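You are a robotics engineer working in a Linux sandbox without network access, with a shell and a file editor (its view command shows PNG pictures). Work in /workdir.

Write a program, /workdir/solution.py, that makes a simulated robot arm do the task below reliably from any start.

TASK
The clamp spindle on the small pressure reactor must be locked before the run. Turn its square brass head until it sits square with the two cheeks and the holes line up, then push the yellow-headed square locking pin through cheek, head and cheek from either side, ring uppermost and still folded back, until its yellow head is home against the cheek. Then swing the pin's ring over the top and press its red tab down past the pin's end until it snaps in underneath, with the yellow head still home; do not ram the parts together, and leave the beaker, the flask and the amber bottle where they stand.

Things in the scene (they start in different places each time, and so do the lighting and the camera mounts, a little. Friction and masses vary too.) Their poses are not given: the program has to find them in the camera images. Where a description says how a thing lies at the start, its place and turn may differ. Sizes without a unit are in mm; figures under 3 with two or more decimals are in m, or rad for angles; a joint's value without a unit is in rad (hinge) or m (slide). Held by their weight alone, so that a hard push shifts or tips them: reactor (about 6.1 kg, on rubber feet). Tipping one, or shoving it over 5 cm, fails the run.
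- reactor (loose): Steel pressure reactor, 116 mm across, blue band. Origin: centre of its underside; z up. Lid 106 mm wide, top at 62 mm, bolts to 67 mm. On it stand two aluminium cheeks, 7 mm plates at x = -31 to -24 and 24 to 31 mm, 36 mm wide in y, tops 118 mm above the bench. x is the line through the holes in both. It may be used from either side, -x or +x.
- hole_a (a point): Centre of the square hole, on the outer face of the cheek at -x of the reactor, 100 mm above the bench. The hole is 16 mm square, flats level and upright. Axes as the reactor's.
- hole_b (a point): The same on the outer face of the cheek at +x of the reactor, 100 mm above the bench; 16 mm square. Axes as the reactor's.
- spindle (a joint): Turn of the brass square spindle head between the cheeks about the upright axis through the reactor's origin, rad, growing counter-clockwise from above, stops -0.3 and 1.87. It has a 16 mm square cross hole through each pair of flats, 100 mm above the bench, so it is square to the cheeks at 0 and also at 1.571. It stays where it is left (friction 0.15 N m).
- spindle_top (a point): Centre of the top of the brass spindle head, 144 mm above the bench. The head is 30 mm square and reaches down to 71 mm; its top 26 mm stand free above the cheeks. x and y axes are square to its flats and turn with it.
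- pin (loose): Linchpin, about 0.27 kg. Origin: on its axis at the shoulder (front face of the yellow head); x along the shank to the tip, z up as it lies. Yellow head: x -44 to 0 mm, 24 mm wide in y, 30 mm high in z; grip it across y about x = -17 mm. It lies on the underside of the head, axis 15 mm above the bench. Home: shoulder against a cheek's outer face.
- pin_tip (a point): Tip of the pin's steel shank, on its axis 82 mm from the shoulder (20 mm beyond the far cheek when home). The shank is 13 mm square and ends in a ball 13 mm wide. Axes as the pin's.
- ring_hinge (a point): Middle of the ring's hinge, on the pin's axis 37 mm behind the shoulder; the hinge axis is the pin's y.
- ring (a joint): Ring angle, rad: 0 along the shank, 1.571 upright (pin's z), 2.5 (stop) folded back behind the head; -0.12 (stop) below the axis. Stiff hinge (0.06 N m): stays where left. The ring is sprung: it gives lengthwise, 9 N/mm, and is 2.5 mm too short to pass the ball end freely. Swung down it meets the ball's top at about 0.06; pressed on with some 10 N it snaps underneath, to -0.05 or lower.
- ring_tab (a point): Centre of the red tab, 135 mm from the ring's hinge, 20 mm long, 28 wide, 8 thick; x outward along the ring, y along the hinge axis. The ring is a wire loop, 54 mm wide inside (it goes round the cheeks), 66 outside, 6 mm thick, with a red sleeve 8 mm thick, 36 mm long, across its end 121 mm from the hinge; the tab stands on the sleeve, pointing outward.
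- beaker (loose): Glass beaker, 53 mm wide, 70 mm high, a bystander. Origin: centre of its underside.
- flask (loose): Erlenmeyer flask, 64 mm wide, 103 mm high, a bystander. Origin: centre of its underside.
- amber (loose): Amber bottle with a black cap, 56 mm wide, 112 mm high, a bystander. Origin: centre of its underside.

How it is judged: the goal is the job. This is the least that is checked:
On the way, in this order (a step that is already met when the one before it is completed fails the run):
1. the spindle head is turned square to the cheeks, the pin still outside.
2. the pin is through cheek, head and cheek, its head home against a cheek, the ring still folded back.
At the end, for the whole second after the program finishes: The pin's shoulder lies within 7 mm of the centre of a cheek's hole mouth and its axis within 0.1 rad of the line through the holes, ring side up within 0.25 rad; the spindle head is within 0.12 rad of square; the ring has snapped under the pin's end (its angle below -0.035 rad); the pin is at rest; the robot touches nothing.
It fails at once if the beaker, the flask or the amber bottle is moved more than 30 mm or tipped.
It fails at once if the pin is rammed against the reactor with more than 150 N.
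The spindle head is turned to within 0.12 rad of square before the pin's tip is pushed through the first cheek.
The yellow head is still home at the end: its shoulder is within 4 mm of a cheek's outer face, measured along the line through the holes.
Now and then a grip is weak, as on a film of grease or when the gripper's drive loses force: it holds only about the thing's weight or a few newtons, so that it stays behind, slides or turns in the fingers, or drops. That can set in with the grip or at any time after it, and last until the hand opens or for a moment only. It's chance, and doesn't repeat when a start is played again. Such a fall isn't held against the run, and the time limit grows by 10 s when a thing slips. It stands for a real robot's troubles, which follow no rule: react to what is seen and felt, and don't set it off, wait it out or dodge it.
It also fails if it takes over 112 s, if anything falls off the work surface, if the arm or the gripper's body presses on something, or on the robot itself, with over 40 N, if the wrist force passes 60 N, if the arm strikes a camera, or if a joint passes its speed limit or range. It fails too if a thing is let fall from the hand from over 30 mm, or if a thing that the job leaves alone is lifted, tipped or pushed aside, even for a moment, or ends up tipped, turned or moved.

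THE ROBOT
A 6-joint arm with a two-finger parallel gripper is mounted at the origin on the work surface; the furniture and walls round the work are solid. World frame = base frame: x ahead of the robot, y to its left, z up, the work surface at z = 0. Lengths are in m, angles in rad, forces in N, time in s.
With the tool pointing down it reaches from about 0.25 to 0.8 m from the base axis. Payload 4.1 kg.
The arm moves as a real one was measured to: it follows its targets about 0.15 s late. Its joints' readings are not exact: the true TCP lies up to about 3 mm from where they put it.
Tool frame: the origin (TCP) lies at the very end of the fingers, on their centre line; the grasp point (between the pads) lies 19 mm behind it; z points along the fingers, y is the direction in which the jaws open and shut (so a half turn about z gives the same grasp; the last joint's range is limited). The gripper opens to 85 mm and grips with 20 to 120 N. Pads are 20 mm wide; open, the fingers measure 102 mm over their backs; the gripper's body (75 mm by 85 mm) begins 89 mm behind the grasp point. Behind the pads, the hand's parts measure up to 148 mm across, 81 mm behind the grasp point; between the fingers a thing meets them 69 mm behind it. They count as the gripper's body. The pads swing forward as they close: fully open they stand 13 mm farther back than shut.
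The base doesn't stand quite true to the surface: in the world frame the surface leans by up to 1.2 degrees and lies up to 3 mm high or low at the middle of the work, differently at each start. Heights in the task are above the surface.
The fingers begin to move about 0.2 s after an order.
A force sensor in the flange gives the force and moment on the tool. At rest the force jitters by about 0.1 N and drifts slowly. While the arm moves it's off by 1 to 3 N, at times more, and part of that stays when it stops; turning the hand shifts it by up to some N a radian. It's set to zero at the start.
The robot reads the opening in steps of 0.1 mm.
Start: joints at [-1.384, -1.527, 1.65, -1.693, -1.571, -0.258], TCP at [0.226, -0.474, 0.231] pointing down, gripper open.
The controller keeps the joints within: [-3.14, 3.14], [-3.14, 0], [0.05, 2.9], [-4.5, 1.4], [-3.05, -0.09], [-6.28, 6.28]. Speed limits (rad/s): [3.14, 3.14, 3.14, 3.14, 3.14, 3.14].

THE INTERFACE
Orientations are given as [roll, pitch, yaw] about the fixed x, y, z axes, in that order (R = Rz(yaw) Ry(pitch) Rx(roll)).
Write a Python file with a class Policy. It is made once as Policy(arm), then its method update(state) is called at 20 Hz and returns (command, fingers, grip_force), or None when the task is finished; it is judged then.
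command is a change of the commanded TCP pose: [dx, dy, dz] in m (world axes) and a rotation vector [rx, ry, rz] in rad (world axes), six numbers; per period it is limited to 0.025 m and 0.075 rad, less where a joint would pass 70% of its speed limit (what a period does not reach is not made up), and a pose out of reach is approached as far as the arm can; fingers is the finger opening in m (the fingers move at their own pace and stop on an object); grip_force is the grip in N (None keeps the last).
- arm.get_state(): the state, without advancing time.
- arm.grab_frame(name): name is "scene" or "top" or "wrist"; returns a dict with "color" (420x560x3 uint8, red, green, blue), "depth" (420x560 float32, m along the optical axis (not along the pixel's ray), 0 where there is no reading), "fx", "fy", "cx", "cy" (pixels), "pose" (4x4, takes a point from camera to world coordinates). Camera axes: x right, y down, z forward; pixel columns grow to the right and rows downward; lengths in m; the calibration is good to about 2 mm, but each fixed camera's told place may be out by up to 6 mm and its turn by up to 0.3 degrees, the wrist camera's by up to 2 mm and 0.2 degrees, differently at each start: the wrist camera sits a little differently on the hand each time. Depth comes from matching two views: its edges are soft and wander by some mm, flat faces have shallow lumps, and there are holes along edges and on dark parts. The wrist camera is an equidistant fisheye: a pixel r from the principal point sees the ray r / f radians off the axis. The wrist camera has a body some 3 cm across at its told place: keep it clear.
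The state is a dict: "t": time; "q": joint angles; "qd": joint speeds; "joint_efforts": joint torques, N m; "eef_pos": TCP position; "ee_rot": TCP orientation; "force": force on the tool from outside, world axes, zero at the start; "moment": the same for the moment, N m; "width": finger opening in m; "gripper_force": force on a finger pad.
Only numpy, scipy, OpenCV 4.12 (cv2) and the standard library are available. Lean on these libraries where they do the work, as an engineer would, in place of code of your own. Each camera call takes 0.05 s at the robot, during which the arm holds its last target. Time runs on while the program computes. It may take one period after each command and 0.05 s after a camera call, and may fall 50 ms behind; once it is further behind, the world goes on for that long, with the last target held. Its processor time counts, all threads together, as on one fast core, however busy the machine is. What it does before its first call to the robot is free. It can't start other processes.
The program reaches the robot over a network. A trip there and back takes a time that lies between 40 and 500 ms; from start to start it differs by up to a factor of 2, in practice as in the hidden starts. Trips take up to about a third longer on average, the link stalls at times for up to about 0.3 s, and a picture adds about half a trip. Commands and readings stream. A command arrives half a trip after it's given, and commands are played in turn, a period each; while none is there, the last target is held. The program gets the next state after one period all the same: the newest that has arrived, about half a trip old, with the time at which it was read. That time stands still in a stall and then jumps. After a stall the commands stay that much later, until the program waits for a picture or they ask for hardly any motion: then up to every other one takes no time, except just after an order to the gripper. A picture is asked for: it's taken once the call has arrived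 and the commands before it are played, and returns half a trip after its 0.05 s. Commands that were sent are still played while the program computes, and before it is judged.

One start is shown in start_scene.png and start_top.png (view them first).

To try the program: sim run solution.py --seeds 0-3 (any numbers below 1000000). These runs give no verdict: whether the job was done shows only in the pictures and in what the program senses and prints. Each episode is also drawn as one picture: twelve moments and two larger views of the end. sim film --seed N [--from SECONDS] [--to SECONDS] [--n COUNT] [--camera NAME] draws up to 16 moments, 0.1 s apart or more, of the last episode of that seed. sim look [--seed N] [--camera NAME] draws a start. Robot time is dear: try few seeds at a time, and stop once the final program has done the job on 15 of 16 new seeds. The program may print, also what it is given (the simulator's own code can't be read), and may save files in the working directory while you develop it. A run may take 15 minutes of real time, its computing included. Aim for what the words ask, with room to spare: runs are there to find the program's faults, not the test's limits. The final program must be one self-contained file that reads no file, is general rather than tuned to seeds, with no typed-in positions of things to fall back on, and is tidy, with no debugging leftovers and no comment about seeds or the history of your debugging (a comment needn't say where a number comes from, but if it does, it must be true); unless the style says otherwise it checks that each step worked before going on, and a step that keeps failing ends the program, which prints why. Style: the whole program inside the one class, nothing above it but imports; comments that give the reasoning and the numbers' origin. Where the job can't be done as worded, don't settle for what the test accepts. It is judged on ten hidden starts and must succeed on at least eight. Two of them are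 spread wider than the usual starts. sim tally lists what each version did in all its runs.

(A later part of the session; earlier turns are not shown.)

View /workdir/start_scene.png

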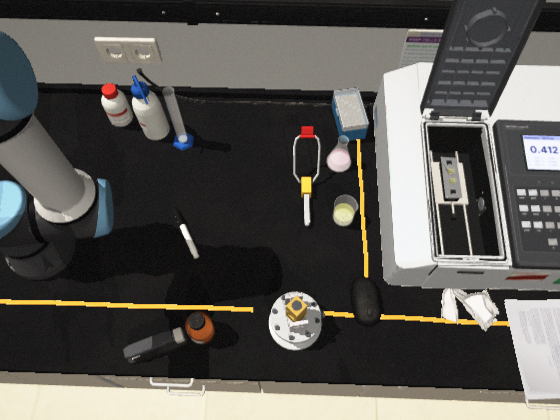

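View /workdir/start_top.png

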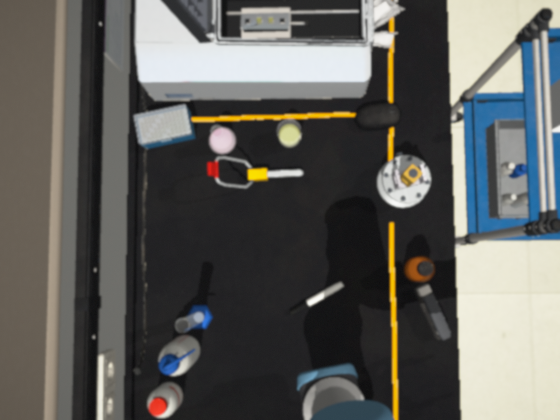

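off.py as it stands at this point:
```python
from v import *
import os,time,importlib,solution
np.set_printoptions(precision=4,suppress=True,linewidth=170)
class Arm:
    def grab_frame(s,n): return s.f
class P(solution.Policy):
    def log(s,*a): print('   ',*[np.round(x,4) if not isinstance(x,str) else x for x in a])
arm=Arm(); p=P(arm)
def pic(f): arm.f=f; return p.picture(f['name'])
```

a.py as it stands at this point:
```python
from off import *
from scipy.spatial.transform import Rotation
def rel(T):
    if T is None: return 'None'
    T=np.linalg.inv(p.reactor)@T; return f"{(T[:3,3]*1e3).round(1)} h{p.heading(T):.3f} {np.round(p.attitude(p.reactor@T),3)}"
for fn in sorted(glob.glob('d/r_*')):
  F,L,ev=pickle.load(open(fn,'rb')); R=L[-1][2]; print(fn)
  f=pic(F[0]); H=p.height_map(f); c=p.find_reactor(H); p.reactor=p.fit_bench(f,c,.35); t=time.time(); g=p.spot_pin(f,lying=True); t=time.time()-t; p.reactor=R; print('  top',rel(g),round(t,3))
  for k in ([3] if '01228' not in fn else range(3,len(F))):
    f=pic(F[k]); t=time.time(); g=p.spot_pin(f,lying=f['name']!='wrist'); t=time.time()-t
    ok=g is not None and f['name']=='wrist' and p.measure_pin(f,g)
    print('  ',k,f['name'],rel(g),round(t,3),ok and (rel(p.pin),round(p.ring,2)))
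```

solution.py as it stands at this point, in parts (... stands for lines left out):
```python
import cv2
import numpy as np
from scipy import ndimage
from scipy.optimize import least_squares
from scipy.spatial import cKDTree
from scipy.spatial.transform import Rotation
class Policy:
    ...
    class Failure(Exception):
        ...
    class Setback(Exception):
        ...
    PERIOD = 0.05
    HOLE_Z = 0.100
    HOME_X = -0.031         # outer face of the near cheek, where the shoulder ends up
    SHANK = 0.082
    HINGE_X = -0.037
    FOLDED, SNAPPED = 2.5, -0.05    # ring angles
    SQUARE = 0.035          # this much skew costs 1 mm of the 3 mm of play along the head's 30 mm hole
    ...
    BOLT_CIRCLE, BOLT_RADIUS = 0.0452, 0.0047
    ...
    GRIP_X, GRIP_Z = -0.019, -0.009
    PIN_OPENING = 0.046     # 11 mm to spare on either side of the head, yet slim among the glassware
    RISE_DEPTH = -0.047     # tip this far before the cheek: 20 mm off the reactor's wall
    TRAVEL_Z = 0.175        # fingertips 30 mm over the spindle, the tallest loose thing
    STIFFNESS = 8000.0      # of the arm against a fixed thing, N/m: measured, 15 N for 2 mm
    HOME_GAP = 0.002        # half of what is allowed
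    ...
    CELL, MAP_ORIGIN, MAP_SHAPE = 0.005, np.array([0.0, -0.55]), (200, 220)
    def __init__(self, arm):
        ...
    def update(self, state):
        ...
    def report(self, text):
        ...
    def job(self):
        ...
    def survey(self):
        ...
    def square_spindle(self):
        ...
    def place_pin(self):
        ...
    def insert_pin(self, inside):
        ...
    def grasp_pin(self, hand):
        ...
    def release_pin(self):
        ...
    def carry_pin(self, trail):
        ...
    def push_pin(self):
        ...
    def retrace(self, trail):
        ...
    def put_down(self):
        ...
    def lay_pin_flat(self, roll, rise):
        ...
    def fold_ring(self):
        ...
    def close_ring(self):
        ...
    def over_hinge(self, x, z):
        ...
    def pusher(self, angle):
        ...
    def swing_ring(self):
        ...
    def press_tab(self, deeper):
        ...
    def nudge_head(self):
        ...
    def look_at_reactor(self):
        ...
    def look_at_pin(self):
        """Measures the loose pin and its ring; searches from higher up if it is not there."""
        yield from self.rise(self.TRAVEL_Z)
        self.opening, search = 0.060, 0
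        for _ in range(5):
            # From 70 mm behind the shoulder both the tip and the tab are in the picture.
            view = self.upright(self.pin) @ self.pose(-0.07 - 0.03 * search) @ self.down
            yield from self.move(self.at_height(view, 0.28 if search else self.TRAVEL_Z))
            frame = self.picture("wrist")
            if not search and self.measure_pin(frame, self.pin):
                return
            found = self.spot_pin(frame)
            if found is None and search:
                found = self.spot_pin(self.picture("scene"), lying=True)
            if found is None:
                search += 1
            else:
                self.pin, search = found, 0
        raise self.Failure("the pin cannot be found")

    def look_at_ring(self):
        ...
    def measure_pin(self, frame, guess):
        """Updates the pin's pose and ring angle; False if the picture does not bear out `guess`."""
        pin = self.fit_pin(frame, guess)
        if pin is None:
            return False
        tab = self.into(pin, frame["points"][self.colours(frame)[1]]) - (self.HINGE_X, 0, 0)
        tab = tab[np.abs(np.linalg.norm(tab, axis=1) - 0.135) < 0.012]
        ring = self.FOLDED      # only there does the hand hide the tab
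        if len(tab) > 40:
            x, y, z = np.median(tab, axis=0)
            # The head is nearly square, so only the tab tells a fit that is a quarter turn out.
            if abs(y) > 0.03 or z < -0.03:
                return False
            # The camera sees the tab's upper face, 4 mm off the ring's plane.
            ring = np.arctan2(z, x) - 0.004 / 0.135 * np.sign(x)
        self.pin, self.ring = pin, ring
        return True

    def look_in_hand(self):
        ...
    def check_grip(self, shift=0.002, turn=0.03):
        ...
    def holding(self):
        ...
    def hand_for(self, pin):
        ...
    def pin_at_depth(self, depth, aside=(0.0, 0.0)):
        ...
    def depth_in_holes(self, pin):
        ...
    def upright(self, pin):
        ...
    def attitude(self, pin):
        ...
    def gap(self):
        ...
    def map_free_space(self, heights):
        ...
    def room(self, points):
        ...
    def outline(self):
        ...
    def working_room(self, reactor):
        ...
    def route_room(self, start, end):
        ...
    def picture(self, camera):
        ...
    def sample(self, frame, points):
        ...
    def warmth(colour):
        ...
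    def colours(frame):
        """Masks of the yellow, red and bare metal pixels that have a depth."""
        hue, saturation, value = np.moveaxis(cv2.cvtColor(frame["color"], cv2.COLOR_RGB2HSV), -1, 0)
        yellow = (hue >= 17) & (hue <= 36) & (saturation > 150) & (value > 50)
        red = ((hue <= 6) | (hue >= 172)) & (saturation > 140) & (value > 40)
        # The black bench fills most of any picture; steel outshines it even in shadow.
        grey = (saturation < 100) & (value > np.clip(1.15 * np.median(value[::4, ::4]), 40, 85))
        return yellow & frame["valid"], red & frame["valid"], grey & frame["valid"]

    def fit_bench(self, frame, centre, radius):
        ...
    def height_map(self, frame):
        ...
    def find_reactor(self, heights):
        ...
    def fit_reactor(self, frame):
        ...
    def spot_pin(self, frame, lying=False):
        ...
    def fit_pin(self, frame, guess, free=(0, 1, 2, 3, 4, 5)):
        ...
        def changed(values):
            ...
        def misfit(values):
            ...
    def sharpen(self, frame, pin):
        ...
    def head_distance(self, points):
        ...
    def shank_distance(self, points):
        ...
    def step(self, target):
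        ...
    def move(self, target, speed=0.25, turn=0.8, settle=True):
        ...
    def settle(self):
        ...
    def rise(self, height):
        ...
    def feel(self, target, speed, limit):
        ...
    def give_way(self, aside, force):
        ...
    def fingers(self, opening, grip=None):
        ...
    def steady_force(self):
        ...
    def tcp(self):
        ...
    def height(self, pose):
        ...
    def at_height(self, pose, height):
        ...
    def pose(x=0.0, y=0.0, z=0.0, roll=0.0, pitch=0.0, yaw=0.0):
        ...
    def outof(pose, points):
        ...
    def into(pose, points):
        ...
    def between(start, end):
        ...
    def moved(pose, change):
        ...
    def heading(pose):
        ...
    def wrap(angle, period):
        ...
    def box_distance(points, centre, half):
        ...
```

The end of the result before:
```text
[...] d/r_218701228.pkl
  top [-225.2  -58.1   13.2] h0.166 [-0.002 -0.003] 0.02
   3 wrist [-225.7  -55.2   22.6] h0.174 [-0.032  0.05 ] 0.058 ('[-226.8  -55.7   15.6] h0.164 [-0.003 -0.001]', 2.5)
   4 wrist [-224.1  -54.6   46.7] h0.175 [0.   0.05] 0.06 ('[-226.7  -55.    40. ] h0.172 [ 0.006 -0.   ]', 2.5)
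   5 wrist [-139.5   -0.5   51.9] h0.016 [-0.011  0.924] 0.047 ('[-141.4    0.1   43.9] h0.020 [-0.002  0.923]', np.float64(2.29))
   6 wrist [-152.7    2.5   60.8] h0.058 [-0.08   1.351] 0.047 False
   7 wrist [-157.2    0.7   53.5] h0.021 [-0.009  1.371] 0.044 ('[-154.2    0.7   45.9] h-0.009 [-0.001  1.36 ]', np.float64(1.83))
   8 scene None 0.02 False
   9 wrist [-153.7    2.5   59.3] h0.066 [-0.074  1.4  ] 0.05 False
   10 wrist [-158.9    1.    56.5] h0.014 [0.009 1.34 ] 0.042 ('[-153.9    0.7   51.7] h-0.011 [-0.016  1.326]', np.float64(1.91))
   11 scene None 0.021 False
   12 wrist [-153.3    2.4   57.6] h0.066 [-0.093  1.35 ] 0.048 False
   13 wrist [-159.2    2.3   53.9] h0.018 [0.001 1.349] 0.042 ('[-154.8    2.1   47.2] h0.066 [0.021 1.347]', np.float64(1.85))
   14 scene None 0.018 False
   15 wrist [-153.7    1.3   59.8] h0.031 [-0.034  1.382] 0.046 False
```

```bash
cd /workdir; cat > a.py <<'E'
from off import *
ims=[]
for fn,k in (('218465417',3),('218465417',-2),('218465650',-2)):
  F,L,ev=pickle.load(open(f'd/r_{fn}.pkl','rb')); p.reactor=L[-1][2]
  f=pic(F[k]); y,r,g=p.colours(f); im=f['color'][...,::-1].copy(); m=im.copy(); m[g]=(255,0,0); m[y]=(0,255,255); m[r]=(255,0,255); ims.append(np.vstack([im,m])); print(r.sum())
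cv2.imwrite('m.png',np.hstack(ims))
E
python3 a.py
```

View /workdir/m.png

```text
506
86
36
```

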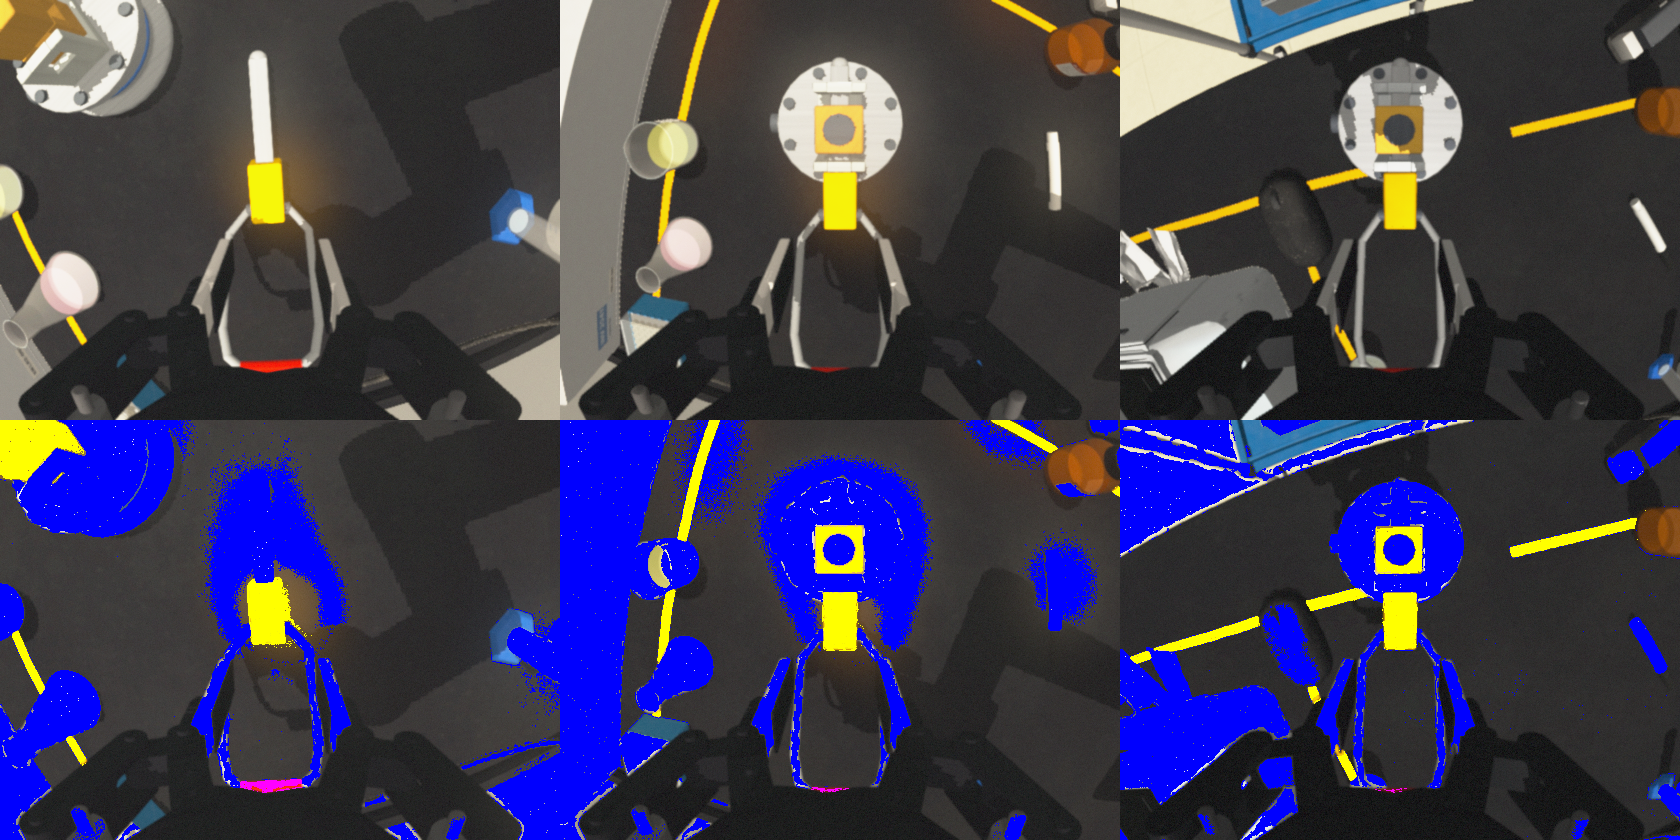

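```bash
cd /workdir; python3 - <<'E'
s=open('solution.py').read()
def rep(a,b):
    global s
    assert s.count(a)==1,(s.count(a),a); s=s.replace(a,b)
rep("(hue >= 17) & (hue <= 36) & (saturation > 150)","(hue >= 18) & (hue <= 36) & (saturation > 170)")
rep('''        tab = self.into(pin, frame["points"][self.colours(frame)[1]]) - (self.HINGE_X, 0, 0)
''','''        # Only the inside of the red patch: at its edges the depth blends with what lies beside it.
        red = ndimage.binary_closing(self.colours(frame)[1], np.ones((3, 3)))
        red = ndimage.minimum_filter(red, 11) & frame["valid"]
        tab = self.into(pin, frame["points"][red]) - (self.HINGE_X, 0, 0)
''')
rep('''            view = self.upright(self.pin) @ self.pose(-0.07 - 0.03 * search) @ self.down
''','''            # A pin on its tail is seen from further back, or it would show only its end.
            back = 0.07 + 0.05 * self.pin[2, 0] + 0.03 * search
            view = self.upright(self.pin) @ self.pose(-back) @ self.down
''')
open('solution.py','w').write(s)
E
cat > fault.txt <<'E'

Base2 = Policy
class Policy(Base2):
    FAULTS = @@
    active=None
    def update(s,st):
        if s.active and st['width']>0.016: st=dict(st,gripper_force=60.0)
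        r=super().update(st)
        if r is None: return r
        if s.active and (s.opening>0.03 or st['t']>s.until): s.active=None; s.mask=st['t']+.6
        if not s.active and s.FAULTS and s.watch_grip:
            x,y,z=s.into(s.reactor,(s.goal@s.held)[:3,3]); d=x+.113
            kind,w,dur=s.FAULTS[0]
            hit={'lift':z>.017,'low':z>.035 and z<.045 and abs(y)<.03,'rise':z>.08,'stage':z>.095 and d>-.02,'shallow':z>.095 and d>.003,'mid':z>.095 and d>.035}[kind]
            if hit: s.active=w; s.until=st['t']+dur; s.FAULTS=s.FAULTS[1:]; s.log('FAULT',kind,w*1e3)
        if s.active: return r[0],s.active,r[2]
        return r
E
cat > mk.sh <<'E'
cat solution.py wrap.txt > $1; sed "s/@@/$2/" fault.txt >> $1
E
sh mk.sh f2.py "[('stage',.0255,.4)]"; sh mk.sh f1.py "[('low',.0241,3),('rise',.0241,5),('mid',.0241,9)]"
sim run f2.py --seeds 6; sim run f1.py --seeds 7
```

```text
seed 6: stopped at 29.55 s: the arm or the gripper's body pressed on something with over 40 N (arm wrist2 on wall_trunking_c0) (29.55 s, 0.06 s of it while the program computed)
  peaks (forces smoothed over 0.04 s; joint_speed as a share of its limit): {'wrist_N': 8.34, 'joint_speed': 0.36}
  printed:
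          0.0 spot [-39.1 232.4  14.5] [ 0.     0.    -1.483]
          3.5 reactor [540.71   28.36    4.638] -1.65 -0.367
      3.5 s  room to work: 110 mm on the pin's side, 91 mm on the other
          11.0 reactor [540.918  28.091   4.643] -1.65 0.001
     11.0 s  spindle +0.001 rad from square
          12.8 pin True [-227.1  -55.2   15.3] [0.011 0.001 0.169] ring 2.191
          19.8 FAULT stage 25.5
     20.2 s  the grip has given way; gripping again
          20.5 inhand [  6.    1.5  20.1  -0.  834.1   0. ]
          26.6 pin False [-153.9   -1.5   44.9] [-0.    -0.834  0.   ] ring 2.191
          26.6 spot [-137.1    1.7   48.1] [ 0.014 -0.945 -0.017]
          27.5 pin True [-132.4    1.1   43.8] [-0.026 -0.931  0.   ] ring 2.278
     27.5 s  the pin has tumbled; laying it flat
seed 6 drawn, picture: /workdir/pics/film_10_6.png
1 run
seed 7: stopped at 31.92 s: the force at the wrist passed 60 N (31.92 s)
  peaks (forces smoothed over 0.04 s; joint_speed as a share of its limit): {'wrist_N': 60.66, 'joint_speed': 0.28}
  printed:
          0.0 spot [-18.  310.2  15.9] [ 0.     0.    -1.083]
          3.4 reactor [573.671  -8.705   0.414] -1.752 0.615
      3.4 s  room to work: 51 mm on the pin's side, 79 mm on the other
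          11.8 reactor [574.593 -10.207   0.537] -1.752 -0.003
     11.8 s  spindle -0.003 rad from square
          13.8 pin True [-298.4  -78.7   15. ] [-0.01 -0.    0.66] ring 2.302
     17.4 s  the grip has given way; gripping again
          17.8 inhand [ 0.5 -1.5  2.4 -0.  -1.1 -0. ]
          20.7 pin True [-299.3  -77.4   15.2] [-0.002  0.003  0.662] ring 2.308
          25.1 inhand [ 0.5 -1.7 -0.6 -0.   0.6  0. ]
          26.0 FAULT low 24.1
          27.4 inhand None
     27.4 s  the pin is not where it was gripped; gripping again
          27.4 inhand None
seed 7 drawn, picture: /workdir/pics/film_11_7.png
1 run
```

```bash
cd /workdir; sim film --seed 7 --from 25.8 --to 31.9 --n 8 --camera wrist; sim film --seed 6 --from 19.8 --to 29.5 --n 12; ls -t pics | head -3
```

```text
picture: /workdir/pics/part_1_7.png
picture: /workdir/pics/part_2_6.png
part_2_6.png
part_1_7.png
film_11_7.png
```

View /workdir/pics/part_1_7.png

View /workdir/pics/part_2_6.png

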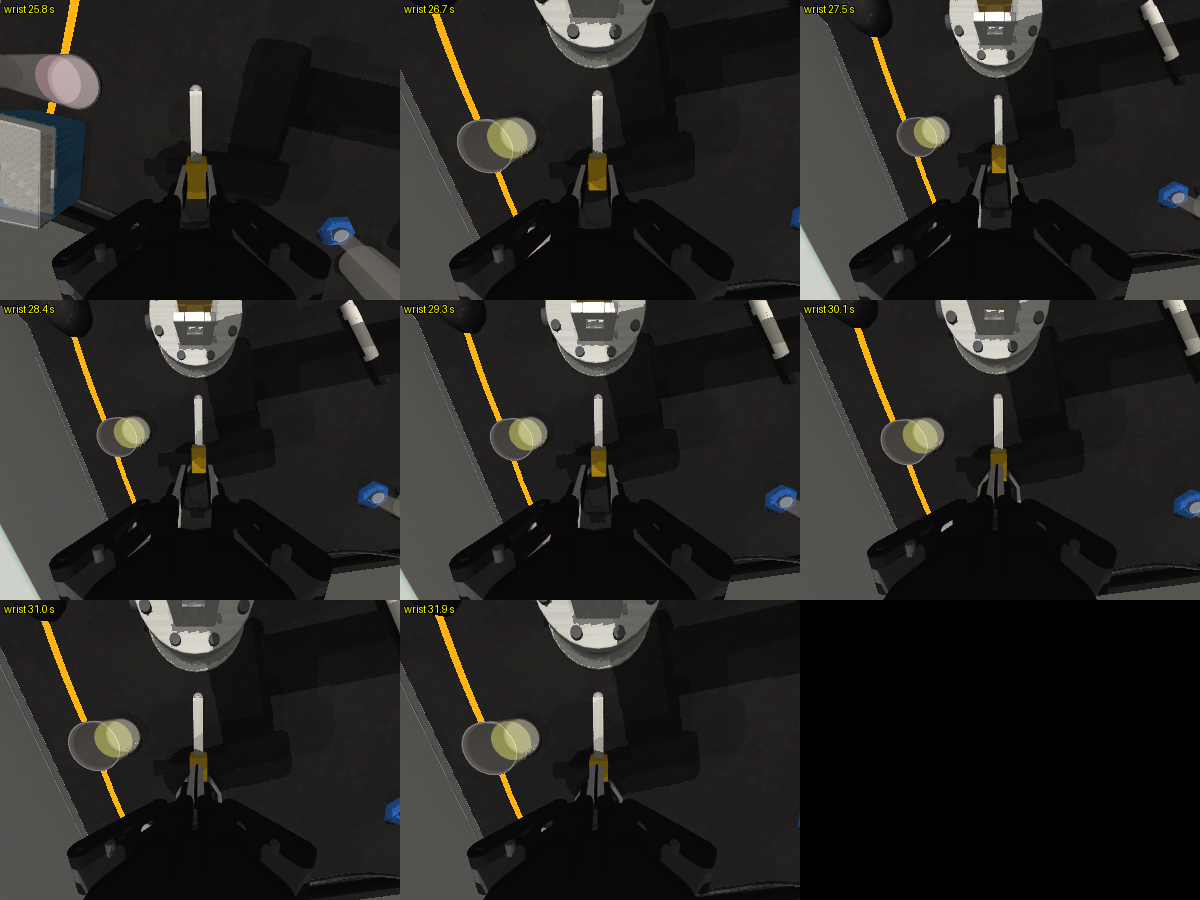

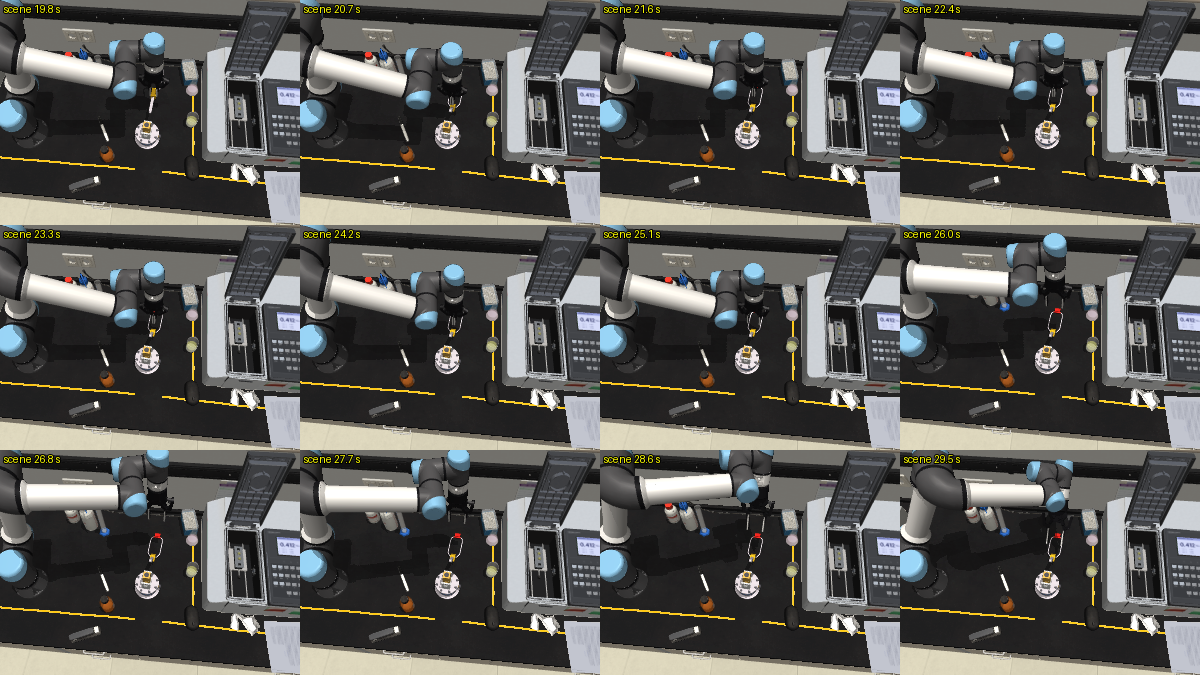

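```bash
cd /workdir; cat > a.py <<'E'
from off import *
for fn in sorted(glob.glob('d/r_*')):
  F,L,ev=pickle.load(open(fn,'rb')); p.reactor=L[-1][2]
  o=[]
  for k in (3,-2):
    f=pic(F[k]); r=p.fit_pin(f,F[k]['pin'] if k==3 else p.reactor@p.pose(-.031,0,.1)) if F[k]['name']=='wrist' else None
    if r is None: continue
    q=p.into(r,f['points'][p.colours(f)[2]])-(-.037,0,0); rr=np.hypot(q[:,0],q[:,2])
    m=(abs(abs(q[:,1])-.03)<.003)&(rr>.05)&(rr<.1)&(q[:,0]<-.02)&(q[:,2]>.012)&(q[:,2]<.075)
    o.append(np.percentile(np.arctan2(q[m,2],q[m,0]),[25,50,75]) if m.sum() else None)
  print(fn,o)
st,F=pickle.load(open(glob.glob('d/f0*')[0],'rb'))
for c in ('scene','top'):
  P=cloud(F[c],0); P=P[(F[c]['depth']>0)&(P[...,0]>.35)&(P[...,0]<.6)&(P[...,1]>.4)]
  print(c,[(round(z,2),round(float(np.percentile(P[abs(P[:,2]-z)<.015,1],5)),3)) for z in np.arange(.03,.8,.03) if (abs(P[:,2]-z)<.015).sum()>20])
E
python3 a.py
```

```text
d/r_218123872.pkl [array([2.432 , 2.4572, 2.5361]), array([2.4946, 2.5255, 2.6195])]
d/r_218465361.pkl [array([2.4431, 2.4676, 2.5372]), array([2.482 , 2.5063, 2.582 ])]
d/r_218465417.pkl [array([2.1101, 2.1488, 2.2666]), array([2.179 , 2.2152, 2.295 ])]
d/r_218465515.pkl [array([2.301 , 2.3215, 2.3875]), array([2.365 , 2.385 , 2.4532])]
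d/r_218465650.pkl [array([2.3441, 2.3663, 2.4289]), array([2.4126, 2.4327, 2.5192])]
d/r_218640620.pkl [array([2.4507, 2.4721, 2.5337]), array([2.4798, 2.5037, 2.5691])]
d/r_218701228.pkl [array([2.1678, 2.201 , 2.3136])]
scene [(np.float64(0.03), 0.407), (np.float64(0.06), 0.476), (np.float64(0.09), 0.478), (np.float64(0.12), 0.477), (np.float64(0.15), 0.474), (np.float64(0.18), 0.474), (np.float64(0.21), 0.476), (np.float64(0.24), 0.476), (np.float64(0.27), 0.459), (np.float64(0.3), 0.448), (np.float64(0.33), 0.449)]
top [(np.float64(0.03), 0.42), (np.float64(0.06), 0.473), (np.float64(0.09), 0.473), (np.float64(0.12), 0.474), (np.float64(0.15), 0.475), (np.float64(0.18), 0.473), (np.float64(0.21), 0.467), (np.float64(0.24), 0.461), (np.float64(0.27), 0.453), (np.float64(0.3), 0.449), (np.float64(0.33), 0.45), (np.float64(0.36), 0.472), (np.float64(0.39), 0.471), (np.float64(0.42), 0.466), (np.float64(0.45), 0.467), (np.float64(0.48), 0.471), (np.float64(0.51), 0.47), (np.float64(0.54), 0.471), (np.float64(0.57), 0.472), (np.float64(0.6), 0.47), (np.float64(0.63), 0.468), (np.float64(0.66), 0.47)]
```

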